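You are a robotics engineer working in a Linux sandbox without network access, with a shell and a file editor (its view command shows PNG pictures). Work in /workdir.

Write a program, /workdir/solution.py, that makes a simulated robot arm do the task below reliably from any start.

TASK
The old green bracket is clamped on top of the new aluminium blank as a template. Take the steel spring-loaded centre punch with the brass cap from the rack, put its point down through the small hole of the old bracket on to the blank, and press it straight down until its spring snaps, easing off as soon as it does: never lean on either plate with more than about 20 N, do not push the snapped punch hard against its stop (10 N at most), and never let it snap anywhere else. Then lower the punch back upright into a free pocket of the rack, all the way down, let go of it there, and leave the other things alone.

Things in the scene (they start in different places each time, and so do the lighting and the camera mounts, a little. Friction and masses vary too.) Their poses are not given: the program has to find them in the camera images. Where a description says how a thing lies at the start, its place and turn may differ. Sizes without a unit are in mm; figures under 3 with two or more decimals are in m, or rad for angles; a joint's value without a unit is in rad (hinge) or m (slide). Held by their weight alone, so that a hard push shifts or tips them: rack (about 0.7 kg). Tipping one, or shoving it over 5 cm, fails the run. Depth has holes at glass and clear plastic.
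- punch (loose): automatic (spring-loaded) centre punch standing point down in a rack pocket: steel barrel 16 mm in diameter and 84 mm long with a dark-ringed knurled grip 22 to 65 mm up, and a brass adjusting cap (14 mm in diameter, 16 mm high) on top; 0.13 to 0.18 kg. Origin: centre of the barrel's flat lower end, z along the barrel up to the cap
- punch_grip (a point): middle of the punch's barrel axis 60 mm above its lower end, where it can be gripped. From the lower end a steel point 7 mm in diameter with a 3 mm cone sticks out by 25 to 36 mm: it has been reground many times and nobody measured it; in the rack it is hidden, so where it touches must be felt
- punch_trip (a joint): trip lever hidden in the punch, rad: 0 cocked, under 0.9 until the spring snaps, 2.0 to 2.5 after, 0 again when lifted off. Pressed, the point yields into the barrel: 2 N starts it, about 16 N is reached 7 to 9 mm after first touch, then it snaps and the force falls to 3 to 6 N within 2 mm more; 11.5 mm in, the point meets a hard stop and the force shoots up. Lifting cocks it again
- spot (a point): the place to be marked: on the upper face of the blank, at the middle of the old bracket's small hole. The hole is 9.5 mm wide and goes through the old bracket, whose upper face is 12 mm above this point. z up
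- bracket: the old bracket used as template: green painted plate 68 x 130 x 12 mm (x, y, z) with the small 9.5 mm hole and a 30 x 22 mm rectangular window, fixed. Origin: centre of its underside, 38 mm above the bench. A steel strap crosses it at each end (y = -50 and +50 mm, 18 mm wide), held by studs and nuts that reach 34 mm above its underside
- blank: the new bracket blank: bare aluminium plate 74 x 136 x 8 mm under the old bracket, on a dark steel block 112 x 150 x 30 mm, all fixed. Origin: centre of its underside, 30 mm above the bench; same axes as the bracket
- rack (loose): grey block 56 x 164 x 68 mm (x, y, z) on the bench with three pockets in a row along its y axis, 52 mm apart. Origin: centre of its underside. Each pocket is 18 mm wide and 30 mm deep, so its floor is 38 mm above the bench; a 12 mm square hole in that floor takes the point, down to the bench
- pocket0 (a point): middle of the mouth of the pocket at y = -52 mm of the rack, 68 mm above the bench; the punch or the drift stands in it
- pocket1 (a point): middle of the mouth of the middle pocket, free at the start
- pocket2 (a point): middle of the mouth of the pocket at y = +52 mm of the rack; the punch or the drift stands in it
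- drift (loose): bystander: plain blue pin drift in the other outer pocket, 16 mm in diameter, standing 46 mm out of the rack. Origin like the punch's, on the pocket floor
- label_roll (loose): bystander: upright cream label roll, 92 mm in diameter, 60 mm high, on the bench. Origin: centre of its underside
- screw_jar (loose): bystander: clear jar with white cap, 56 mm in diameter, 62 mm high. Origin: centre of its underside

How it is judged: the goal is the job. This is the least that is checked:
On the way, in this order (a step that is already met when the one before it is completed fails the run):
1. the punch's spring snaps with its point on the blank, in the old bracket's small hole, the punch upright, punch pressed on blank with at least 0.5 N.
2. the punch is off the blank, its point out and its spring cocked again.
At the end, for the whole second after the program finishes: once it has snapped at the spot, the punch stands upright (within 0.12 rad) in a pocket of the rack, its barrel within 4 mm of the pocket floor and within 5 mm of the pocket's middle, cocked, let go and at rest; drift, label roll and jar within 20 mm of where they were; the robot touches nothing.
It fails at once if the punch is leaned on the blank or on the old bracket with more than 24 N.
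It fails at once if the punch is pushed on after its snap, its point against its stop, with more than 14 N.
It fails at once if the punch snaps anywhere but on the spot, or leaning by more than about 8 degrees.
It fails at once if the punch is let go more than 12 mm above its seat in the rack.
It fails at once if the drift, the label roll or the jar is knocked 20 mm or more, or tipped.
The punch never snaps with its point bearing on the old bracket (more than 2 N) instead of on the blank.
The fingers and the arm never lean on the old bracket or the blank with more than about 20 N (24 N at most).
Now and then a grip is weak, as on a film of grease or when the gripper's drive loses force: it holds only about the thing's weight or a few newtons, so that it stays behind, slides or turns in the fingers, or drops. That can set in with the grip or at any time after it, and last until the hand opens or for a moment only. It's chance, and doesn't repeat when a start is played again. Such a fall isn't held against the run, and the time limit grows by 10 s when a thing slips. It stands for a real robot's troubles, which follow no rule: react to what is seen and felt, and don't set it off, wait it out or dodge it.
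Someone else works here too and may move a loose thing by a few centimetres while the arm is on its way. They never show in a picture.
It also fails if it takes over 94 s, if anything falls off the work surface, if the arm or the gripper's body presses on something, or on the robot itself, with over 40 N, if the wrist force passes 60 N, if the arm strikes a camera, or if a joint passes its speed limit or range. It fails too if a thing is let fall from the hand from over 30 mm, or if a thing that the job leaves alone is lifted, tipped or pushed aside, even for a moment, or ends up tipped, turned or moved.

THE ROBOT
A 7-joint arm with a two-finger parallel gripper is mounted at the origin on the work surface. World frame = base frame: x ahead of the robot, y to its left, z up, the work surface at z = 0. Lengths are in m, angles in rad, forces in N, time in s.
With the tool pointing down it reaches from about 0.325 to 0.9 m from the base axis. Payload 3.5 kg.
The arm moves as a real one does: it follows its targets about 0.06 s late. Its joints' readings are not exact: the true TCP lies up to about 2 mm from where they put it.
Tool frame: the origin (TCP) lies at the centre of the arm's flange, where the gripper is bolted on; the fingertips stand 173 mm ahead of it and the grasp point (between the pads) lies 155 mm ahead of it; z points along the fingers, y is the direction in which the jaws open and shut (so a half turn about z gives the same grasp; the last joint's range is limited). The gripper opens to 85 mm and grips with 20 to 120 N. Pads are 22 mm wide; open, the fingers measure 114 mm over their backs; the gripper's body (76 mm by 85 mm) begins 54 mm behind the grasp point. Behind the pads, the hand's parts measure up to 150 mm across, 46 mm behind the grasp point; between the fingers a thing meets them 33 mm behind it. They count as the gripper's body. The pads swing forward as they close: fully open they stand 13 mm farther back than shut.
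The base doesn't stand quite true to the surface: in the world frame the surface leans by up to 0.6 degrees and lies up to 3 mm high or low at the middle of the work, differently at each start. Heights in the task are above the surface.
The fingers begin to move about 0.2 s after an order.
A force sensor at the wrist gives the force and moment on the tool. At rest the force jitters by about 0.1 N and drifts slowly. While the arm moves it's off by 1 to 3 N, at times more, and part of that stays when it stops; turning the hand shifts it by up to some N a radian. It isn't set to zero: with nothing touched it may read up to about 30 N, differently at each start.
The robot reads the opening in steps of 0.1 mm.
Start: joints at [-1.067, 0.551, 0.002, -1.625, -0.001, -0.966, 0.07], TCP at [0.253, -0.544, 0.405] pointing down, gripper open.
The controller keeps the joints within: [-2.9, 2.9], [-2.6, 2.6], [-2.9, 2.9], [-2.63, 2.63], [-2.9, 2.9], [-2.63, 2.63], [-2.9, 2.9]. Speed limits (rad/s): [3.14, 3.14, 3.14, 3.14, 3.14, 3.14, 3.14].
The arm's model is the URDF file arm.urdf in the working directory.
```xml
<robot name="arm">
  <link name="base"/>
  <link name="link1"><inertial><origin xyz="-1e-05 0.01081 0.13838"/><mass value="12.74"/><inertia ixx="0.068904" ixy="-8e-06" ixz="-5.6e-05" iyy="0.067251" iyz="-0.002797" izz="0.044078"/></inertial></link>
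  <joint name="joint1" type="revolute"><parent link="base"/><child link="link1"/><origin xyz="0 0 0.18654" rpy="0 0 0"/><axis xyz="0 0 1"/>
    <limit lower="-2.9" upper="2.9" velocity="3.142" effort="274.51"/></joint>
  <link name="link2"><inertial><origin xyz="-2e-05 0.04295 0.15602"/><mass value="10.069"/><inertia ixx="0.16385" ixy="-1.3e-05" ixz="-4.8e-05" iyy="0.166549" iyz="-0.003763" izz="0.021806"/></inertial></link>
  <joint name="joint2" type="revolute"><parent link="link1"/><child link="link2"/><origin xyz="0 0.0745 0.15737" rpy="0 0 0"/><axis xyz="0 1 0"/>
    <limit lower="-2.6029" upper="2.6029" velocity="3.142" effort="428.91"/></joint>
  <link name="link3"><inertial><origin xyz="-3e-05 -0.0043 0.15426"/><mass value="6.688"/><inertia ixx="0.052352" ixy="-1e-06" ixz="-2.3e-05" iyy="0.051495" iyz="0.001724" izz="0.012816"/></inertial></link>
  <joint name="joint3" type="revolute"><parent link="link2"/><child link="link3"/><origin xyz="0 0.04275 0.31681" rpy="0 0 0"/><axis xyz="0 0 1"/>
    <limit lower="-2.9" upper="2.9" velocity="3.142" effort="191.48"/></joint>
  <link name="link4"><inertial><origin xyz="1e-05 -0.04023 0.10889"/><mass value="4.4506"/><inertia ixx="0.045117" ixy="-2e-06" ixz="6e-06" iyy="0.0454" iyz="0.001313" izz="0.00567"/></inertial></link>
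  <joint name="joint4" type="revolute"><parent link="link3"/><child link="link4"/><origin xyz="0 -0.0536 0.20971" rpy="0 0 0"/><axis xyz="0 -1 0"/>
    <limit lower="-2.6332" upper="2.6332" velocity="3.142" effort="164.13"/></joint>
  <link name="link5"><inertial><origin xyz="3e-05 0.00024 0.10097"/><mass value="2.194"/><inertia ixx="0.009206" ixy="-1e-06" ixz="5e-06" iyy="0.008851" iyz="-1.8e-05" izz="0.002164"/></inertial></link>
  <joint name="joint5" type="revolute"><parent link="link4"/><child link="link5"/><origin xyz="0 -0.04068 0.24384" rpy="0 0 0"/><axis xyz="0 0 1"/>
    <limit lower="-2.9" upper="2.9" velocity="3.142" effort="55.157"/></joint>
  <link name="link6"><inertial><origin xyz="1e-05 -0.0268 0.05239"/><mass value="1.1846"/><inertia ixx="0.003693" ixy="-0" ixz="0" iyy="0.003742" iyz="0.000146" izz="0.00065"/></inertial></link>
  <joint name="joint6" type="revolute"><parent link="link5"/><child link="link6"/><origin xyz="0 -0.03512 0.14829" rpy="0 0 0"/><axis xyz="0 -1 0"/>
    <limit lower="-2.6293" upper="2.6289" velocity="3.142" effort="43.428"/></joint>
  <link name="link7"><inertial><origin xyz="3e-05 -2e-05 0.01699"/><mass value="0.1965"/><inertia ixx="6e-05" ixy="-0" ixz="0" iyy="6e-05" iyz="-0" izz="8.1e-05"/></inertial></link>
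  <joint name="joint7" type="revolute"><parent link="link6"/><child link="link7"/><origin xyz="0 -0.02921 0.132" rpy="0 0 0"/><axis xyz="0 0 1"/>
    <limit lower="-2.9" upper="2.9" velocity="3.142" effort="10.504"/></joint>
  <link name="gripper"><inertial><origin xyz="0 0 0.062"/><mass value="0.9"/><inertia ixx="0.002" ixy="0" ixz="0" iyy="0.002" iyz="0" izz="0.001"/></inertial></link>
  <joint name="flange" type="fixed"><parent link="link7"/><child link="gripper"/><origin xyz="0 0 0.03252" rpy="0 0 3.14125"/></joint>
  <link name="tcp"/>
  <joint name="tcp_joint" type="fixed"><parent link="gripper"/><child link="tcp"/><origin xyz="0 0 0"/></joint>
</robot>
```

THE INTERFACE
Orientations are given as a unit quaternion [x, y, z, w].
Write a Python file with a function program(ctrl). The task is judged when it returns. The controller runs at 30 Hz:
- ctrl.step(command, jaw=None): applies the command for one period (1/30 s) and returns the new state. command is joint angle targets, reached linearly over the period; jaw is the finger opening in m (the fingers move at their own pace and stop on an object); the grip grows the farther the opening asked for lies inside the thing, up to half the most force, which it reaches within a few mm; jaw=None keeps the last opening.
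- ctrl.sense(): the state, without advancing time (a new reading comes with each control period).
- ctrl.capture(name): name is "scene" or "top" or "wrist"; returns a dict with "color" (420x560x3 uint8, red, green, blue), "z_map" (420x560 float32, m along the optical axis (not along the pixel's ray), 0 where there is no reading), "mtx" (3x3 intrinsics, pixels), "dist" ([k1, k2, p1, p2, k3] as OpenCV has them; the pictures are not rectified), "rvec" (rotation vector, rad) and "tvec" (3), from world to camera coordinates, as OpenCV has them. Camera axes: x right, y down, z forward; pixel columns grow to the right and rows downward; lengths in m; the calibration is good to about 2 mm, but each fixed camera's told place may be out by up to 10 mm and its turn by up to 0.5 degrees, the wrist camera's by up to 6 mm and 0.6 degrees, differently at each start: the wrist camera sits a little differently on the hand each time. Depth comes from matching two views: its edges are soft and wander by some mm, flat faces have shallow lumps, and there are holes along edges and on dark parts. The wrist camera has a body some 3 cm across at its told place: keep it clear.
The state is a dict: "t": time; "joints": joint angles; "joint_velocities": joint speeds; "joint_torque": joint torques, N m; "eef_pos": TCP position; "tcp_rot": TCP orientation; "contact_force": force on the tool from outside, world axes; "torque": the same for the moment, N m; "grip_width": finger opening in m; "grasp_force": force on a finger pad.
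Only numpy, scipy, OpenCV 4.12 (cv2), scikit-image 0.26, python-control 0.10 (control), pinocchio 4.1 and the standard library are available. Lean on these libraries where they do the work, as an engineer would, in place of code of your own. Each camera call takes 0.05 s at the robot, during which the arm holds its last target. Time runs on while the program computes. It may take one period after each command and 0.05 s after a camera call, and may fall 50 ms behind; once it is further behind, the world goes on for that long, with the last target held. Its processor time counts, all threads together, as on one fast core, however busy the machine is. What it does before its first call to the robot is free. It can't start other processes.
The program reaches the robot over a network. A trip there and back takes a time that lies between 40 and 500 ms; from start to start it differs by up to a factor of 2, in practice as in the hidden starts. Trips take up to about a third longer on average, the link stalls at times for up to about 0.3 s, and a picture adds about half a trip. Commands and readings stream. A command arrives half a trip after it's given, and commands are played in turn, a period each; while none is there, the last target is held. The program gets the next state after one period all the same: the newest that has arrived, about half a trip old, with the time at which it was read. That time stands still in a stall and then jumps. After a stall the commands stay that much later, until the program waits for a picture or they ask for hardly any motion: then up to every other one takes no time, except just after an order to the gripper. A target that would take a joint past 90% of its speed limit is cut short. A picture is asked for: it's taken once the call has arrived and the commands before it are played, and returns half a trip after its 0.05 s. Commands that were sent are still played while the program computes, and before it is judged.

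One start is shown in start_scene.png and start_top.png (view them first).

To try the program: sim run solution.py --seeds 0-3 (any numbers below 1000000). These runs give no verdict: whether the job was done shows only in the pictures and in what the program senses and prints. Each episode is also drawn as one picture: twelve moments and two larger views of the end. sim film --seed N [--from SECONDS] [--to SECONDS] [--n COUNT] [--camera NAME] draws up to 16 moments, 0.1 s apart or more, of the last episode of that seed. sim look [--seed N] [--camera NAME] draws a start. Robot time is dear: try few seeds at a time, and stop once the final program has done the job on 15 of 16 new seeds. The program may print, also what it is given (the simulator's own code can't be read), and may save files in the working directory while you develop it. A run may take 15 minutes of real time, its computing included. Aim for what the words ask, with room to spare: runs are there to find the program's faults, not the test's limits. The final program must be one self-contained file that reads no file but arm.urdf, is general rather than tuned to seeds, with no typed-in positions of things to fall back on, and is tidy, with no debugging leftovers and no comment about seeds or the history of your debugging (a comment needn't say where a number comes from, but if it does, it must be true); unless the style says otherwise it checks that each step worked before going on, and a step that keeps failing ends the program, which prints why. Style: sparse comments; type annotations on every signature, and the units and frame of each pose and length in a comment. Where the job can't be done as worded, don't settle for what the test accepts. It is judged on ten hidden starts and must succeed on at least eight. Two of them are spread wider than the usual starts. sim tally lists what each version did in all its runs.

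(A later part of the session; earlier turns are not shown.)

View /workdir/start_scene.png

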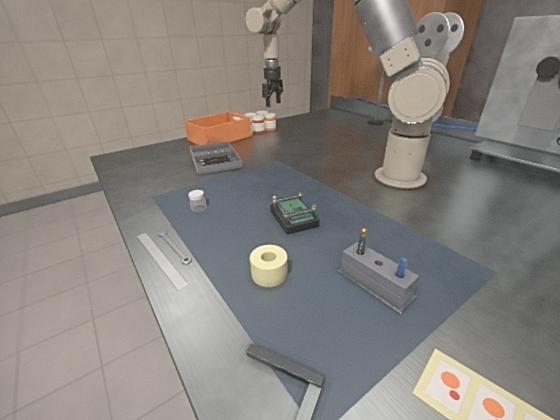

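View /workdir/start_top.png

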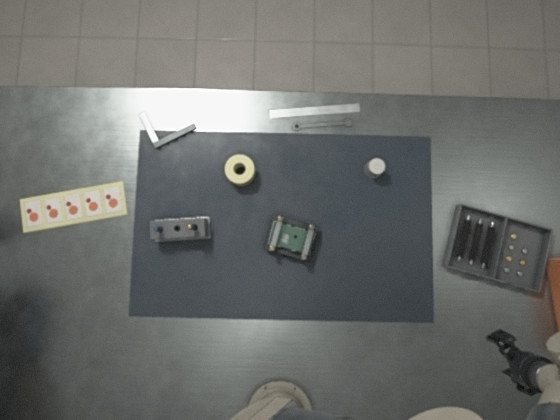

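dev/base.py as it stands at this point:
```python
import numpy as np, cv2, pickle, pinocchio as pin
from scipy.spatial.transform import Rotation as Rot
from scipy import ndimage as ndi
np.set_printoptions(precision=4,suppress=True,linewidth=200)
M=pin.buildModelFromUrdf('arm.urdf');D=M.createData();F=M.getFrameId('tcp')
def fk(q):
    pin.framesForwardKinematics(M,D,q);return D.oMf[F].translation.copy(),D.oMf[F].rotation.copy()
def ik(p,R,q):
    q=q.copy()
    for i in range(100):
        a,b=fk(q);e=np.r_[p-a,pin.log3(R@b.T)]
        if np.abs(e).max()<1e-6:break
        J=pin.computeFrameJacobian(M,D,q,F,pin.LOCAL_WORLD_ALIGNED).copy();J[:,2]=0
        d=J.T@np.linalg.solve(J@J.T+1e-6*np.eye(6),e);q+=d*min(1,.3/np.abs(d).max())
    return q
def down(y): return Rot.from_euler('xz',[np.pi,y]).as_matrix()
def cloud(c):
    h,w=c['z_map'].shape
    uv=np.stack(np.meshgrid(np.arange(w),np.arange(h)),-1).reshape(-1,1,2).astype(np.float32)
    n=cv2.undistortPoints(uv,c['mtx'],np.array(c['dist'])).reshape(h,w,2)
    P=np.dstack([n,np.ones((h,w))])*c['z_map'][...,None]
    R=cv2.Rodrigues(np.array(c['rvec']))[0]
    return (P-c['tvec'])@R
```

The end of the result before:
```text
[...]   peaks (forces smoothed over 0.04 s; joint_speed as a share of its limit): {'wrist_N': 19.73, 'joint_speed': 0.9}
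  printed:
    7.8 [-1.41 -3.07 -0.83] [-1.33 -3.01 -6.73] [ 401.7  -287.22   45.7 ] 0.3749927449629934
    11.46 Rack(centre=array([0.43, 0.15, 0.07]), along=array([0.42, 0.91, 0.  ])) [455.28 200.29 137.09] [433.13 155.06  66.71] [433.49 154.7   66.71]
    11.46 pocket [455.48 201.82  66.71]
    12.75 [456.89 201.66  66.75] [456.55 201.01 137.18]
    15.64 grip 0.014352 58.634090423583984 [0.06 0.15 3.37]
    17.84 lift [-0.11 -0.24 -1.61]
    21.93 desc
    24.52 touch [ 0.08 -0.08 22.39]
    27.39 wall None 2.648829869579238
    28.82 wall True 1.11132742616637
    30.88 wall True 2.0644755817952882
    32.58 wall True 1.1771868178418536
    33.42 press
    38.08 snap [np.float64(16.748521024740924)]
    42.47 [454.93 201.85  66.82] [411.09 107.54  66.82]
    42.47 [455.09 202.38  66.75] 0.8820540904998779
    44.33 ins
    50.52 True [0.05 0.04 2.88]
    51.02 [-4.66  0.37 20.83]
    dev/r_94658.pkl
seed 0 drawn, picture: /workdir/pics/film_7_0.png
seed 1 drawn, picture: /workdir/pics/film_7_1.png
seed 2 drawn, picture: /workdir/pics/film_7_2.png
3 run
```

```bash
cd /workdir; cat > dev/lg.py <<'E'
import sys;sys.path.insert(0,'dev')
from base import *
np.set_printoptions(precision=2,floatmode='fixed',sign=' ')
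pics,log=pickle.load(open(sys.argv[1],'rb'));a,b,k=map(float,sys.argv[2:5])
L=[l for l in log if a<=l[2]['t']<=b];p0=fk(L[0][0])[0];s0=L[0][2]
for q,j,s in L[::int(k)]: print('%.2f'%s['t'],1e3*(fk(q)[0]-p0),1e3*(s['eef_pos']-p0),s['contact_force']-s0['contact_force'],(s['torque']-s0['torque'])[:2]*4,'%.1f %.0f'%(s['grip_width']*1e3,s['grasp_force']))
E
python dev/lg.py dev/r_94658.pkl 21.8 38.6 3;python dev/lg.py dev/r_94658.pkl 44.2 51.1 4
cat > dev/v2.py <<'E'
import sys;sys.path.insert(0,'dev')
from base import *
pics,log=pickle.load(open(sys.argv[1],'rb'))
print([(i,c['n'],round(c['s']['t'],1)) for i,c in enumerate(pics)])
o=[]
for i in map(int,sys.argv[2:]):
    c=pics[i]
    z=cv2.applyColorMap(np.clip((c['z_map']-.08)/.22*255,0,255).astype(np.uint8),cv2.COLORMAP_JET);z[c['z_map']==0]=0
    o.append(np.vstack([cv2.resize(x[190:370,190:300],None,fx=3,fy=3,interpolation=cv2.INTER_NEAREST) for x in(c['color'][...,::-1],z)]))
cv2.imwrite('/tmp/a.png',np.hstack(o))
E
python dev/v2.py dev/r_94658.pkl 7 8 9 10 11 14
```

View /tmp/a.png

```text
21.82 [ 0.00  0.00  0.00] [-0.02 -0.04  0.35] [ 0.00  0.00  0.00] [ 0.00  0.00] 14.1 60
21.93 [ 0.00  0.00  0.00] [-0.03 -0.05  0.35] [-0.12 -0.08 -0.06] [ 0.03  0.00] 14.1 60
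22.02 [-0.00  0.00 -0.80] [-0.03 -0.04  0.35] [-0.07 -0.28  0.08] [-0.01 -0.01] 14.1 60
22.12 [-0.00  0.00 -1.61] [ 0.04 -0.08  0.17] [ 0.03 -0.27  0.34] [-0.00 -0.03] 14.1 60
22.22 [-0.00  0.00 -2.41] [-0.01 -0.06 -0.85] [ 0.20 -0.04  0.19] [-0.01  0.02] 14.1 60
22.32 [-0.00  0.00 -3.21] [-0.03 -0.03 -2.01] [ 0.03 -0.06  0.11] [-0.03 -0.01] 14.1 60
22.42 [-0.00  0.00 -4.02] [-0.03 -0.04 -3.00] [ 0.02 -0.47  0.31] [-0.03  0.00] 14.1 60
22.52 [-0.00  0.00 -4.82] [-0.02 -0.03 -3.88] [-0.05 -0.40 -0.12] [ 0.04  0.03] 14.1 60
22.62 [-0.00  0.00 -5.62] [-0.02 -0.03 -4.72] [-0.04 -0.76  0.25] [ 0.03 -0.06] 14.1 60
22.72 [-0.00  0.00 -6.43] [-0.02 -0.04 -5.53] [-0.12 -0.23  0.10] [ 0.03 -0.05] 14.1 60
22.82 [-0.00  0.00 -7.23] [-0.01 -0.03 -6.34] [ 0.08 -0.36  0.41] [ 0.00 -0.05] 14.1 60
22.92 [-0.00  0.00 -8.03] [-0.02 -0.03 -7.15] [-0.07 -0.35  0.22] [ 0.02 -0.01] 14.1 60
23.02 [-0.00  0.00 -8.83] [-0.02 -0.03 -7.96] [-0.20 -0.16  0.58] [-0.01 -0.04] 14.1 60
23.12 [-0.00  0.00 -9.64] [-0.01 -0.02 -8.76] [-0.34 -0.48  0.36] [-0.03  0.02] 14.1 60
23.22 [ -0.00   0.00 -10.44] [-0.01 -0.02 -9.57] [ 0.13 -0.18  0.40] [ 0.00 -0.04] 14.1 60
23.32 [ -0.00   0.00 -11.24] [ -0.01  -0.02 -10.38] [-0.24 -0.19  0.43] [-0.01 -0.01] 14.1 60
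23.42 [ -0.00   0.00 -12.05] [ -0.01  -0.02 -11.18] [-0.16 -0.01  0.35] [ 0.02 -0.07] 14.1 60
23.52 [ -0.00   0.00 -12.85] [ -0.01  -0.02 -11.98] [-0.42 -0.31  0.42] [-0.02 -0.01] 14.1 60
23.62 [ -0.00   0.00 -13.65] [ -0.01  -0.03 -12.78] [ 0.02 -0.22  0.61] [-0.04  0.02] 14.1 60
23.73 [ -0.00   0.00 -14.46] [ -0.01  -0.03 -13.65] [-0.20 -0.29  0.35] [-0.03 -0.05] 14.1 60
23.82 [ -0.00   0.00 -15.26] [ -0.01  -0.03 -14.39] [-0.24 -0.47  0.59] [ 0.01  0.04] 14.1 60
23.93 [ -0.00   0.00 -16.06] [ -0.00  -0.03 -15.26] [-0.36 -0.56  0.26] [-0.02  0.00] 14.1 60
24.02 [ -0.00   0.00 -16.87] [ -0.01  -0.02 -16.00] [-0.03 -0.42  0.28] [-0.05 -0.07] 14.1 60
24.12 [ -0.00   0.00 -17.67] [ -0.01  -0.02 -16.80] [ 0.19 -0.02  0.35] [-0.03  0.04] 14.1 60
24.23 [ -0.00   0.00 -18.47] [ -0.00  -0.02 -17.67] [ 0.21 -0.31  0.63] [-0.02 -0.04] 14.1 60
24.32 [ -0.00   0.00 -19.28] [ -0.00  -0.02 -18.41] [-0.06 -0.48  0.14] [-0.02 -0.06] 14.1 60
24.43 [ -0.00   0.00 -20.08] [ -0.01  -0.02 -19.12] [-0.22 -0.21  1.64] [ 0.13  0.00] 14.1 60
24.52 [ -0.00   0.00 -20.88] [  0.08  -0.08 -19.61] [-0.26  0.01  3.57] [ 0.51  0.22] 14.1 60
24.62 [ -0.00   0.00 -20.88] [  0.09  -0.10 -20.37] [-0.03  0.25  4.72] [ 0.66  0.18] 14.1 61
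24.72 [ -0.00   0.00 -20.88] [  0.08  -0.11 -20.78] [-0.06  0.07  5.60] [ 0.69  0.12] 14.1 61
24.82 [ -0.00   0.00 -20.88] [  0.08  -0.10 -20.75] [-0.17  0.23  5.63] [ 0.64  0.08] 14.1 61
24.91 [ -0.00   0.00 -20.88] [  0.06  -0.08 -20.74] [-0.17  0.28  5.68] [ 0.62  0.09] 14.1 61
25.02 [ -0.00   0.00 -20.24] [  0.04  -0.08 -20.79] [-0.05  0.15  5.72] [ 0.61  0.03] 14.1 61
25.06 [ -0.00   0.00 -17.96] [  0.04  -0.07 -20.77] [-0.09  0.04  5.72] [ 0.57  0.07] 14.1 61
25.22 [  0.00  -0.00 -16.11] [ -0.13   0.02 -20.12] [ 0.22  0.10  4.22] [ 0.36 -0.25] 14.1 61
25.32 [ -0.00   0.00 -15.88] [ -0.35   0.10 -19.34] [ 0.11 -0.77  0.50] [-0.35 -0.95] 14.1 60
25.42 [ -0.00   0.00 -15.88] [ -0.23   0.17 -16.87] [ 0.39 -0.28  0.09] [-0.29 -0.51] 14.1 60
25.52 [ -0.00   0.00 -15.88] [ -0.25   0.08 -15.78] [-0.27 -0.37  0.34] [-0.11 -0.22] 14.1 60
25.76 [ -0.00   0.00 -15.88] [ -0.16   0.05 -15.83] [ 0.01 -0.40  0.15] [-0.04 -0.14] 14.1 60
25.86 [ -0.00   0.00 -15.88] [ -0.11   0.04 -15.78] [-0.10 -0.32  0.11] [-0.04 -0.10] 14.1 60
25.95 [  0.12  -0.06 -15.88] [ -0.11   0.00 -15.77] [-0.19 -0.22  0.07] [ 0.06 -0.03] 14.1 60
26.06 [  0.30  -0.14 -15.88] [  0.03  -0.06 -15.71] [-0.33 -0.08  0.18] [-0.02 -0.03] 14.1 60
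26.15 [  0.48  -0.23 -15.88] [  0.24  -0.19 -15.72] [-0.09 -0.30 -0.04] [-0.04 -0.04] 14.1 60
26.25 [  0.66  -0.32 -15.88] [  0.40  -0.29 -15.80] [-0.25 -0.47  0.17] [ 0.01 -0.03] 14.1 60
26.35 [  0.84  -0.40 -15.88] [  0.58  -0.39 -15.85] [-0.12 -0.42  0.04] [ 0.02 -0.02] 14.1 60
26.37 [  1.02  -0.49 -15.88] [  0.61  -0.41 -15.85] [-0.21 -0.41 -0.24] [-0.02 -0.01] 14.1 60
26.55 [  1.20  -0.57 -15.88] [  0.79  -0.51 -15.88] [-0.24 -0.50 -0.09] [ 0.06 -0.05] 14.1 60
26.65 [  1.38  -0.66 -15.88] [  0.84  -0.54 -15.86] [-0.30 -0.51  0.06] [ 0.05 -0.04] 14.1 60
26.75 [  1.56  -0.75 -15.88] [  1.24  -0.79 -15.86] [-0.18 -0.78  0.14] [ 0.03 -0.07] 14.1 60
26.85 [  1.74  -0.83 -15.88] [  1.50  -0.93 -15.90] [-0.12 -0.65  0.15] [-0.01 -0.00] 14.1 60
26.96 [  1.92  -0.92 -15.88] [  1.62  -1.01 -15.90] [-0.53 -0.58  0.04] [ 0.01 -0.02] 14.1 60
27.05 [  2.11  -1.01 -15.88] [  1.79  -1.11 -15.88] [-0.28 -0.46  0.06] [-0.00 -0.05] 14.1 60
27.15 [  2.29  -1.09 -15.88] [  1.95  -1.20 -15.88] [-0.27 -0.54 -0.06] [ 0.04 -0.04] 14.1 60
27.25 [  2.47  -1.18 -15.88] [  2.08  -1.29 -15.89] [-0.27 -0.44  0.04] [ 0.05  0.03] 14.1 60
27.36 [  2.65  -1.26 -15.88] [  2.25  -1.31 -15.91] [-0.62 -0.18 -0.15] [ 0.09  0.29] 14.1 60
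27.45 [  2.50  -1.19 -15.88] [  2.42  -1.31 -15.92] [-0.93 -0.39 -0.00] [ 0.10  0.49] 14.1 60
27.55 [  1.07  -0.51 -15.88] [  2.49  -1.29 -15.95] [-0.99 -0.46  0.12] [ 0.19  0.63] 14.1 60
27.65 [  0.03  -0.01 -15.88] [  1.87  -0.89 -16.18] [-0.37 -0.95 -0.16] [-0.03 -0.14] 14.1 60
27.76 [ -0.00   0.00 -15.88] [  0.08   0.13 -16.12] [-0.27 -0.01 -0.07] [-0.21 -0.20] 14.1 60
27.85 [ -0.00   0.00 -15.88] [  0.14   0.15 -15.92] [-0.11 -0.34  0.18] [ 0.02 -0.06] 14.1 60
27.95 [ -0.00   0.00 -15.88] [  0.10   0.12 -15.95] [-0.19 -0.17  0.08] [ 0.02 -0.03] 14.1 60
28.05 [ -0.06   0.03 -15.88] [  0.14   0.15 -15.94] [-0.22 -0.28 -0.09] [ 0.01 -0.05] 14.1 60
28.16 [ -0.24   0.12 -15.88] [  0.15   0.13 -15.93] [-0.20 -0.34 -0.18] [-0.03 -0.00] 14.1 60
28.24 [ -0.42   0.20 -15.88] [  0.12   0.14 -15.83] [ 0.11 -0.22  0.20] [-0.06 -0.04] 14.1 60
28.35 [ -0.60   0.29 -15.88] [ -0.14   0.30 -15.82] [ 0.07 -0.43  0.26] [-0.12 -0.16] 14.1 60
28.45 [ -0.78   0.37 -15.88] [ -0.30   0.38 -15.81] [ 0.25 -0.27  0.05] [-0.27 -0.31] 14.1 60
28.56 [ -0.96   0.46 -15.88] [ -0.47   0.34 -15.81] [ 0.55 -0.59  0.21] [-0.35 -0.47] 14.1 60
28.65 [ -1.14   0.55 -15.88] [ -0.72   0.42 -15.80] [ 0.89 -0.72 -0.01] [-0.42 -0.83] 14.1 60
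28.75 [ -1.32   0.63 -15.88] [ -0.88   0.46 -15.79] [ 1.09 -0.60 -0.00] [-0.47 -1.09] 14.1 60
28.85 [ -1.42   0.68 -15.88] [ -1.04   0.53 -15.79] [ 1.36 -0.71  0.30] [-0.53 -1.33] 14.1 60
28.95 [ -0.72   0.34 -15.88] [ -1.19   0.59 -15.78] [ 1.43 -0.84  0.16] [-0.69 -1.63] 14.1 60
29.05 [ -0.02   0.01 -15.88] [ -1.12   0.54 -15.75] [ 1.38 -0.97 -0.06] [-0.63 -1.35] 14.1 60
29.15 [ -0.00   0.00 -15.88] [ -0.49   0.14 -15.62] [ 0.65 -0.56  0.43] [-0.23 -0.46] 14.1 60
29.25 [ -0.00   0.00 -15.88] [ -0.37   0.04 -15.78] [ 0.35 -0.67  0.25] [-0.18 -0.42] 14.1 60
29.36 [ -0.00   0.00 -15.88] [ -0.31   0.02 -15.83] [ 0.34 -0.53  0.23] [-0.07 -0.36] 14.1 60
29.46 [ -0.00   0.00 -15.88] [ -0.25  -0.02 -15.87] [ 0.22 -0.53  0.18] [-0.11 -0.26] 14.1 60
29.55 [ -0.06  -0.12 -15.88] [ -0.22  -0.04 -15.88] [ 0.25 -0.47  0.35] [-0.08 -0.26] 14.1 60
29.65 [ -0.14  -0.30 -15.88] [ -0.19  -0.06 -15.90] [ 0.15 -0.61  0.50] [-0.07 -0.20] 14.1 60
29.76 [ -0.23  -0.48 -15.88] [ -0.14  -0.10 -15.91] [-0.19 -0.37  0.18] [ 0.01 -0.09] 14.1 60
29.85 [ -0.32  -0.66 -15.88] [ -0.19  -0.26 -15.91] [-0.12 -0.39  0.13] [ 0.06 -0.11] 14.1 60
29.95 [ -0.40  -0.84 -15.88] [ -0.29  -0.50 -15.90] [-0.38 -0.62  0.25] [ 0.01 -0.05] 14.1 60
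30.05 [ -0.49  -1.02 -15.88] [ -0.38  -0.75 -15.89] [-0.00 -0.54  0.36] [-0.02 -0.15] 14.1 60
30.15 [ -0.57  -1.20 -15.88] [ -0.44  -0.97 -15.88] [-0.04 -0.33  0.27] [ 0.03 -0.24] 14.1 60
30.25 [ -0.66  -1.38 -15.88] [ -0.51  -1.17 -15.87] [ 0.05 -0.12  0.17] [ 0.10 -0.33] 14.1 60
30.35 [ -0.75  -1.56 -15.88] [ -0.56  -1.34 -15.87] [ 0.27 -0.03  0.37] [ 0.40 -0.59] 14.1 60
30.45 [ -0.83  -1.74 -15.88] [ -0.62  -1.48 -15.88] [ 0.57  0.16  0.27] [ 0.65 -0.83] 14.1 60
30.56 [ -0.92  -1.92 -15.88] [ -0.69  -1.63 -15.88] [ 0.80  0.49  0.19] [ 1.06 -1.08] 14.1 60
30.63 [ -1.01  -2.11 -15.88] [ -0.74  -1.73 -15.89] [ 0.59  0.75  0.20] [ 1.27 -1.26] 14.1 60
30.63 [ -1.09  -2.29 -15.88] [ -0.74  -1.73 -15.89] [ 0.59  0.75  0.20] [ 1.27 -1.26] 14.1 60
30.63 [ -1.18  -2.47 -15.88] [ -0.74  -1.73 -15.89] [ 0.59  0.75  0.20] [ 1.27 -1.26] 14.1 60
30.96 [ -1.11  -2.33 -15.88] [ -0.81  -1.90 -15.90] [ 1.08  1.06  0.34] [ 1.62 -1.55] 14.1 60
31.06 [ -0.48  -1.00 -15.88] [ -0.96  -2.14 -15.90] [ 1.70  1.69  0.19] [ 2.31 -2.03] 14.1 60
31.15 [ -0.01  -0.03 -15.88] [ -0.96  -2.22 -15.92] [ 1.67  1.77  0.37] [ 2.21 -1.94] 14.1 60
31.26 [ -0.00   0.00 -15.88] [ -0.49  -1.52 -15.89] [ 0.59 -0.44 -0.23] [ 0.09 -0.41] 14.1 60
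31.35 [ -0.00   0.00 -15.88] [ -0.10  -0.52 -15.97] [ 0.03 -0.44  0.07] [ 0.07 -0.03] 14.1 60
31.45 [ -0.00   0.00 -15.88] [ -0.21  -0.42 -16.04] [ 0.16 -0.22 -0.03] [-0.08 -0.17] 14.1 60
31.55 [ -0.00   0.00 -15.88] [ -0.16  -0.26 -16.07] [ 0.10 -0.19 -0.28] [-0.13 -0.25] 14.1 60
31.66 [ -0.00   0.00 -15.88] [ -0.12  -0.15 -16.09] [ 0.31 -0.31  0.27] [-0.17 -0.21] 14.1 60
31.76 [ -0.00   0.00 -15.88] [ -0.10  -0.07 -16.08] [ 0.21 -0.24 -0.16] [-0.05 -0.19] 14.1 60
31.85 [  0.06   0.12 -15.88] [ -0.08  -0.02 -16.00] [ 0.23 -0.04 -0.11] [-0.15 -0.10] 14.1 60
31.95 [  0.14   0.30 -15.88] [ -0.05   0.05 -15.94] [-0.10 -0.22 -0.24] [-0.12 -0.06] 14.1 60
32.06 [  0.23   0.48 -15.88] [  0.11   0.28 -15.90] [-0.05  0.12 -0.03] [-0.14 -0.11] 14.1 60
32.15 [  0.32   0.66 -15.88] [  0.20   0.42 -15.88] [-0.06 -0.27 -0.07] [-0.27 -0.10] 14.1 60
32.25 [  0.40   0.84 -15.88] [  0.28   0.56 -15.86] [-0.19 -0.60 -0.19] [-0.58  0.06] 14.1 60
32.35 [  0.49   1.02 -15.88] [  0.37   0.70 -15.84] [-0.11 -0.69  0.02] [-0.88  0.03] 14.1 60
32.45 [  0.57   1.20 -15.88] [  0.46   0.83 -15.83] [-0.26 -0.97 -0.04] [-1.18  0.08] 14.1 60
32.48 [  0.66   1.38 -15.88] [  0.49   0.87 -15.83] [-0.26 -1.14  0.01] [-1.20  0.03] 14.1 60
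32.65 [  0.62   1.29 -15.88] [  0.62   1.10 -15.81] [-0.58 -1.84 -0.15] [-1.68  0.13] 14.1 60
32.75 [  0.19   0.40 -15.88] [  0.67   1.22 -15.80] [-0.39 -2.00 -0.07] [-2.06  0.21] 14.1 60
32.85 [ -0.00   0.00 -15.88] [  0.61   1.12 -15.81] [-0.20 -1.12  0.08] [-1.45 -0.10] 14.1 60
32.95 [ -0.00   0.00 -15.88] [  0.05   0.58 -15.89] [-0.39 -0.45 -0.13] [-0.37 -0.22] 14.1 60
33.04 [ -0.00   0.00 -15.88] [  0.05   0.52 -15.86] [-0.04 -0.23  0.13] [-0.31 -0.24] 14.1 60
33.16 [ -0.00   0.00 -15.88] [ -0.07   0.38 -15.88] [-0.14 -0.47 -0.01] [-0.20 -0.25] 14.1 60
33.25 [ -0.00   0.00 -15.88] [ -0.13   0.29 -15.87] [-0.17 -0.56 -0.03] [-0.11 -0.15] 14.1 60
33.35 [ -0.00   0.00 -15.88] [ -0.12   0.17 -15.82] [-0.08 -0.26  0.03] [ 0.02 -0.09] 14.1 60
33.45 [ -0.00   0.00 -15.98] [ -0.10   0.09 -15.79] [-0.19 -0.28 -0.03] [-0.05 -0.03] 14.1 60
33.55 [ -0.00   0.00 -16.28] [ -0.07   0.04 -15.77] [-0.27 -0.10  0.14] [-0.02 -0.03] 14.1 60
33.65 [ -0.00   0.00 -16.58] [ -0.09   0.04 -15.98] [-0.30 -0.18  0.13] [ 0.03 -0.07] 14.1 60
33.75 [ -0.00   0.00 -16.88] [ -0.06   0.02 -16.35] [-0.02 -0.42 -0.01] [-0.09 -0.12] 14.1 60
33.85 [ -0.00   0.00 -17.18] [  0.03  -0.05 -16.70] [-0.55 -0.21  0.06] [ 0.01 -0.02] 14.1 60
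33.95 [ -0.00   0.00 -17.48] [  0.17  -0.12 -16.98] [-0.18 -0.64  0.08] [ 0.03 -0.03] 14.1 60
34.05 [ -0.00   0.00 -17.78] [  0.27  -0.18 -17.24] [ 0.01 -0.34  0.24] [ 0.03 -0.04] 14.1 60
34.14 [ -0.00   0.00 -18.08] [  0.20  -0.13 -17.56] [-0.01 -0.27  0.34] [ 0.01 -0.06] 14.1 60
34.25 [ -0.00   0.00 -18.38] [  0.08  -0.07 -17.95] [ 0.20 -0.56  0.05] [ 0.01 -0.02] 14.1 60
34.35 [ -0.00   0.00 -18.68] [  0.05  -0.05 -18.27] [-0.19 -0.28  0.21] [-0.02 -0.03] 14.1 60
34.45 [ -0.00   0.00 -18.98] [  0.03  -0.03 -18.58] [ 0.10 -0.32 -0.12] [ 0.01 -0.06] 14.1 60
34.47 [ -0.00   0.00 -19.28] [  0.03  -0.03 -18.63] [ 0.13 -0.29 -0.13] [ 0.01 -0.04] 14.1 60
34.65 [ -0.00   0.00 -19.58] [  0.01  -0.03 -19.01] [ 0.04 -0.29  0.22] [ 0.03 -0.07] 14.1 60
34.75 [ -0.00   0.00 -19.88] [  0.03  -0.04 -19.13] [-0.08 -0.20  1.23] [ 0.09  0.02] 14.1 60
34.85 [ -0.00   0.00 -20.18] [  0.06  -0.08 -19.35] [-0.22 -0.24  2.78] [ 0.21  0.09] 14.1 60
34.96 [ -0.00   0.00 -20.48] [  0.06  -0.09 -19.69] [-0.29 -0.04  3.19] [ 0.33  0.10] 14.1 60
35.06 [ -0.00   0.00 -20.78] [  0.06  -0.09 -20.01] [-0.45 -0.18  3.67] [ 0.31  0.12] 14.1 61
35.15 [ -0.00   0.00 -21.08] [  0.06  -0.09 -20.29] [-0.32 -0.28  4.36] [ 0.37  0.07] 14.1 61
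35.26 [ -0.00   0.00 -21.38] [  0.06  -0.10 -20.62] [ 0.02 -0.12  5.12] [ 0.36  0.09] 14.1 61
35.35 [ -0.00   0.00 -21.68] [  0.06  -0.10 -20.89] [-0.09  0.01  5.35] [ 0.44  0.09] 14.1 61
35.45 [ -0.00   0.00 -21.98] [  0.06  -0.10 -21.20] [-0.27  0.15  6.15] [ 0.42  0.09] 14.1 61
35.55 [ -0.00   0.00 -22.28] [  0.06  -0.11 -21.49] [-0.30  0.09  6.74] [ 0.47  0.08] 14.1 61
35.65 [ -0.00   0.00 -22.58] [  0.07  -0.12 -21.77] [-0.02  0.24  7.43] [ 0.49  0.13] 14.1 61
35.75 [ -0.00   0.00 -22.88] [  0.08  -0.13 -22.03] [ 0.04  0.13  7.83] [ 0.55  0.22] 14.1 61
35.85 [ -0.00   0.00 -23.18] [  0.10  -0.14 -22.28] [ 0.07  0.21  8.55] [ 0.58  0.17] 14.1 61
35.95 [ -0.00   0.00 -23.48] [  0.11  -0.15 -22.54] [-0.04  0.13  8.61] [ 0.63  0.21] 14.1 61
36.05 [ -0.00   0.00 -23.78] [  0.12  -0.17 -22.80] [-0.32  0.37  9.39] [ 0.69  0.29] 14.1 61
36.15 [ -0.00   0.00 -24.08] [  0.14  -0.18 -23.05] [-0.25  0.59  9.78] [ 0.79  0.25] 14.1 61
36.25 [ -0.00   0.00 -24.38] [  0.15  -0.19 -23.31] [-0.22  0.73 10.38] [ 0.82  0.34] 14.1 61
36.35 [ -0.00   0.00 -24.68] [  0.17  -0.20 -23.57] [-0.45  0.56 10.89] [ 0.85  0.41] 14.1 61
36.46 [ -0.00   0.00 -24.98] [  0.18  -0.21 -23.85] [-0.57  0.44 11.50] [ 0.91  0.40] 14.1 61
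36.55 [ -0.00   0.00 -25.28] [  0.19  -0.22 -24.08] [-0.51  0.68 11.97] [ 0.95  0.41] 14.1 61
36.65 [ -0.00   0.00 -25.58] [  0.21  -0.23 -24.34] [-0.72  0.51 12.46] [ 1.06  0.56] 14.1 61
36.75 [ -0.00   0.00 -25.88] [  0.22  -0.25 -24.60] [-0.64  0.58 12.98] [ 1.04  0.56] 14.1 62
36.85 [ -0.00   0.00 -26.18] [  0.23  -0.26 -24.86] [-0.47  0.87 13.27] [ 1.15  0.60] 14.1 62
36.95 [ -0.00   0.00 -26.48] [  0.25  -0.27 -25.12] [-0.74  0.90 13.73] [ 1.22  0.59] 14.1 62
37.06 [ -0.00   0.00 -26.78] [  0.26  -0.28 -25.40] [-0.43  1.13 14.25] [ 1.23  0.66] 14.1 62
37.15 [ -0.00   0.00 -27.08] [  0.27  -0.29 -25.65] [-0.36  0.91 14.41] [ 1.30  0.65] 14.1 62
37.25 [ -0.00   0.00 -27.38] [  0.28  -0.29 -25.91] [-0.60  1.00 14.99] [ 1.35  0.74] 14.1 62
37.35 [ -0.00   0.00 -27.68] [  0.29  -0.30 -26.18] [-0.64  1.48 15.70] [ 1.35  0.71] 14.1 62
37.45 [ -0.00   0.00 -27.98] [  0.30  -0.31 -26.45] [-0.80  1.23 15.81] [ 1.40  0.73] 14.1 62
37.55 [ -0.00   0.00 -28.28] [  0.31  -0.32 -26.73] [-0.79  1.27 16.19] [ 1.45  0.75] 14.1 62
37.59 [ -0.00   0.00 -28.58] [  0.31  -0.32 -26.85] [-0.62  1.05 16.37] [ 1.49  0.77] 14.1 62
37.59 [ -0.00   0.00 -28.88] [  0.31  -0.32 -26.85] [-0.62  1.05 16.37] [ 1.49  0.77] 14.1 62
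37.86 [ -0.00   0.00 -29.18] [  0.31  -0.31 -27.52] [-0.58  1.07 16.35] [ 1.49  0.74] 14.1 62
37.95 [ -0.00   0.00 -29.48] [  0.33  -0.31 -27.61] [-0.85  1.14 16.70] [ 1.52  0.82] 14.1 62
38.06 [ -0.00   0.00 -29.78] [  0.31  -0.30 -28.02] [-0.59  1.26 15.77] [ 1.45  0.76] 14.1 62
38.14 [ -0.00   0.00 -29.60] [  0.28  -0.28 -28.37] [-0.44  0.96 14.15] [ 1.29  0.61] 14.1 62
38.25 [ -0.00   0.00 -26.14] [  0.20  -0.22 -28.93] [-0.87  0.38 11.00] [ 0.82  0.55] 14.1 61
38.36 [ -0.00   0.00 -16.96] [  0.05  -0.10 -29.73] [-0.01 -0.07  5.28] [-0.03  0.13] 14.1 61
38.45 [-0.00  0.00 -1.92] [ -0.04  -0.04 -29.68] [ 0.56 -0.92  3.75] [-0.47 -0.28] 14.1 61
38.55 [-0.00  0.00 17.32] [ -0.07  -0.15 -24.44] [  0.77   0.40  11.58] [ 0.26 -0.83] 14.1 61
44.23 [ 0.00  0.00  0.00] [ 0.02 -0.03  0.27] [ 0.00  0.00  0.00] [ 0.00  0.00] 14.1 60
44.36 [-0.00 -0.00 -0.67] [ 0.01 -0.02  0.27] [ 0.01  0.05 -0.07] [-0.06  0.03] 14.1 60
44.49 [-0.00 -0.00 -3.33] [ 0.43  0.20 -0.13] [ 0.17 -0.09  0.44] [ 0.03  0.00] 14.1 60
44.63 [-0.00 -0.00 -6.00] [ 0.33  0.14 -3.69] [-0.33  0.10 -0.34] [-0.10  0.05] 14.1 60
44.76 [-0.00 -0.00 -8.67] [ 0.15  0.07 -6.51] [ 0.20  0.24  0.46] [-0.02  0.04] 14.1 60
44.89 [ -0.00  -0.00 -11.33] [ 0.11  0.07 -9.16] [-0.62  0.29  0.37] [-0.06 -0.02] 14.1 60
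45.02 [ -0.00  -0.00 -14.00] [  0.06   0.05 -11.82] [-0.19 -0.18 -0.30] [ 0.01  0.02] 14.1 60
45.16 [ -0.00  -0.00 -16.67] [  0.04   0.04 -14.50] [-0.08  0.45  0.20] [-0.00 -0.04] 14.1 60
45.29 [ -0.00  -0.00 -19.33] [  0.03   0.04 -17.17] [-0.12  0.89 -0.01] [ 0.01  0.01] 14.1 60
45.43 [ -0.00  -0.00 -22.00] [  0.02   0.04 -20.01] [-0.32  0.31  0.06] [ 0.02 -0.02] 14.1 60
45.49 [ -0.00  -0.00 -24.67] [  0.01   0.04 -21.18] [-0.43  0.04 -0.53] [ 0.04 -0.05] 14.1 60
45.69 [ -0.00  -0.00 -27.33] [ -0.09  -0.04 -23.89] [-0.16 -0.56  0.29] [-0.09  0.07] 14.1 60
45.83 [ -0.00  -0.00 -30.00] [  0.07   0.09 -26.11] [-0.61  0.16  0.23] [-0.02  0.06] 14.1 60
45.96 [ -0.00  -0.00 -32.67] [ -0.03   0.07 -29.08] [-0.06  0.14 -0.16] [ 0.04  0.03] 14.1 60
46.09 [ -0.00  -0.00 -35.33] [ -0.00   0.09 -31.73] [-0.15 -0.01  0.25] [ 0.06  0.00] 14.1 60
46.23 [ -0.00  -0.00 -38.00] [ -0.00   0.08 -34.37] [ 0.19  0.25 -0.19] [-0.01 -0.05] 14.1 60
46.35 [ -0.00  -0.00 -40.27] [  0.01   0.07 -36.85] [ 0.14 -0.25 -0.39] [-0.02  0.00] 14.1 60
46.49 [ -0.00  -0.00 -41.34] [  0.01   0.08 -39.68] [ 0.04  0.15  0.28] [-0.03 -0.01] 14.1 60
46.62 [ -0.00  -0.00 -42.41] [ -0.05   0.05 -41.11] [-0.14 -0.09 -0.35] [ 0.03 -0.00] 14.1 60
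46.76 [ -0.00  -0.00 -43.48] [  0.04   0.10 -41.89] [-0.46  0.21 -0.10] [ 0.04  0.03] 14.1 60
46.89 [ -0.00  -0.00 -44.55] [ -0.05   0.07 -43.04] [ 0.05 -0.05  0.14] [-0.01  0.13] 14.1 60
47.02 [ -0.00  -0.00 -45.62] [ -0.03  -0.00 -44.07] [ 0.21 -0.20  0.12] [-0.01  0.16] 14.1 60
47.16 [ -0.00  -0.00 -46.69] [ -0.03  -0.00 -45.22] [-0.54  0.12 -0.44] [-0.01  0.18] 14.1 60
47.30 [ -0.00  -0.00 -47.76] [ -0.03   0.00 -46.36] [-0.34  0.18 -0.06] [-0.04  0.25] 14.1 60
47.42 [ -0.00  -0.00 -48.83] [ -0.02  -0.02 -47.36] [-0.35 -0.44  0.32] [ 0.01  0.26] 14.1 60
47.56 [ -0.00  -0.00 -49.90] [ -0.01  -0.01 -48.43] [-0.49 -0.16  0.34] [-0.04  0.34] 14.1 60
47.70 [ -0.00  -0.00 -50.97] [ -0.02  -0.00 -49.57] [-0.56  0.26  0.50] [ 0.00  0.39] 14.1 60
47.82 [ -0.00  -0.00 -52.04] [ -0.02   0.00 -50.51] [-0.69 -0.25  0.49] [-0.01  0.41] 14.1 60
47.96 [ -0.00  -0.00 -53.11] [ -0.02   0.01 -51.65] [-0.29  0.11  0.00] [-0.03  0.39] 14.1 60
48.08 [ -0.00  -0.00 -54.18] [ -0.02   0.01 -52.65] [-0.09 -0.10  0.08] [-0.05  0.42] 14.1 60
48.23 [ -0.00  -0.00 -55.25] [ -0.02   0.02 -53.79] [-0.36 -0.04 -0.00] [-0.01  0.41] 14.1 60
48.36 [ -0.00  -0.00 -56.32] [ -0.02   0.02 -54.86] [-0.15  0.00  0.29] [-0.03  0.50] 14.1 60
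48.49 [ -0.00  -0.00 -57.39] [ -0.01   0.01 -55.93] [-0.32  0.01  0.41] [ 0.00  0.51] 14.1 60
48.62 [ -0.00  -0.00 -58.46] [ -0.01   0.02 -57.00] [-0.70  0.31  0.07] [ 0.00  0.53] 14.1 60
48.75 [ -0.00  -0.00 -59.54] [ -0.01   0.02 -58.00] [-0.29  0.18 -0.04] [-0.04  0.54] 14.1 60
48.90 [ -0.00  -0.00 -60.61] [ -0.01   0.03 -59.21] [-0.55  0.31  0.10] [-0.07  0.57] 14.1 60
49.03 [ -0.00  -0.00 -61.68] [ -0.02   0.03 -60.28] [-0.79  0.34  0.42] [-0.07  0.57] 14.1 60
49.16 [ -0.00  -0.00 -62.75] [ -0.02   0.03 -61.28] [-0.68  0.49  0.11] [-0.07  0.67] 14.1 60
49.29 [ -0.00  -0.00 -63.82] [ -0.02   0.04 -62.36] [-0.51  0.28 -0.05] [-0.03  0.64] 14.1 60
49.43 [ -0.00  -0.00 -64.89] [ -0.02   0.04 -63.49] [-0.36  0.06 -0.05] [-0.06  0.67] 14.1 60
49.56 [ -0.00  -0.00 -65.96] [ -0.01   0.03 -64.50] [-0.23  0.07  0.39] [-0.09  0.65] 14.1 60
49.69 [ -0.00  -0.00 -67.03] [ -0.01   0.04 -65.57] [-0.44  0.54  0.01] [-0.11  0.73] 14.1 60
49.83 [ -0.00  -0.00 -68.10] [ -0.02   0.04 -66.71] [-0.59  0.28  0.12] [-0.08  0.68] 14.1 60
49.96 [ -0.00  -0.00 -69.17] [ -0.02   0.04 -67.71] [-0.51 -0.08  0.28] [-0.02  0.71] 14.1 60
50.09 [ -0.00  -0.00 -70.24] [ -0.02   0.05 -68.78] [-0.68 -0.12  0.08] [-0.04  0.72] 14.1 60
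50.23 [ -0.00  -0.00 -71.31] [ -0.02   0.05 -69.85] [-0.46 -0.16  0.41] [-0.05  0.79] 14.1 60
50.36 [ -0.00  -0.00 -72.38] [ -0.02   0.06 -70.92] [-0.91  0.26  0.52] [-0.13  0.72] 14.1 60
50.49 [ -0.00  -0.00 -73.45] [ -0.02   0.05 -71.99] [-0.86  0.51  0.03] [-0.08  0.80] 14.1 60
50.62 [ -0.00  -0.00 -73.72] [  0.16  -0.02 -72.24] [-3.38  0.21 14.64] [ 0.19  3.02] 14.1 62
50.77 [ -0.00  -0.00 -73.72] [  0.24  -0.08 -72.34] [-4.67  0.48 20.58] [ 0.46  4.20] 14.1 62
50.90 [ -0.00  -0.00 -73.72] [  0.25  -0.08 -72.34] [-4.46  0.62 20.82] [ 0.43  4.13] 14.1 62
51.02 [ -0.00  -0.00 -73.72] [  0.24  -0.08 -72.34] [-4.77  0.36 20.80] [ 0.46  4.18] 14.1 62
[(0, 'top', 0.2), (1, 'wrist', 2.3), (2, 'wrist', 3.6), (3, 'wrist', 6.0), (4, 'wrist', 7.9), (5, 'wrist', 11.6), (6, 'wrist', 12.9), (7, 'wrist', 14.5), (8, 'wrist', 15.8), (9, 'wrist', 18.0), (10, 'wrist', 21.7), (11, 'wrist', 25.7), (12, 'wrist', 40.3), (13, 'wrist', 42.6), (14, 'wrist', 44.1), (15, 'wrist', 53.2)]
```

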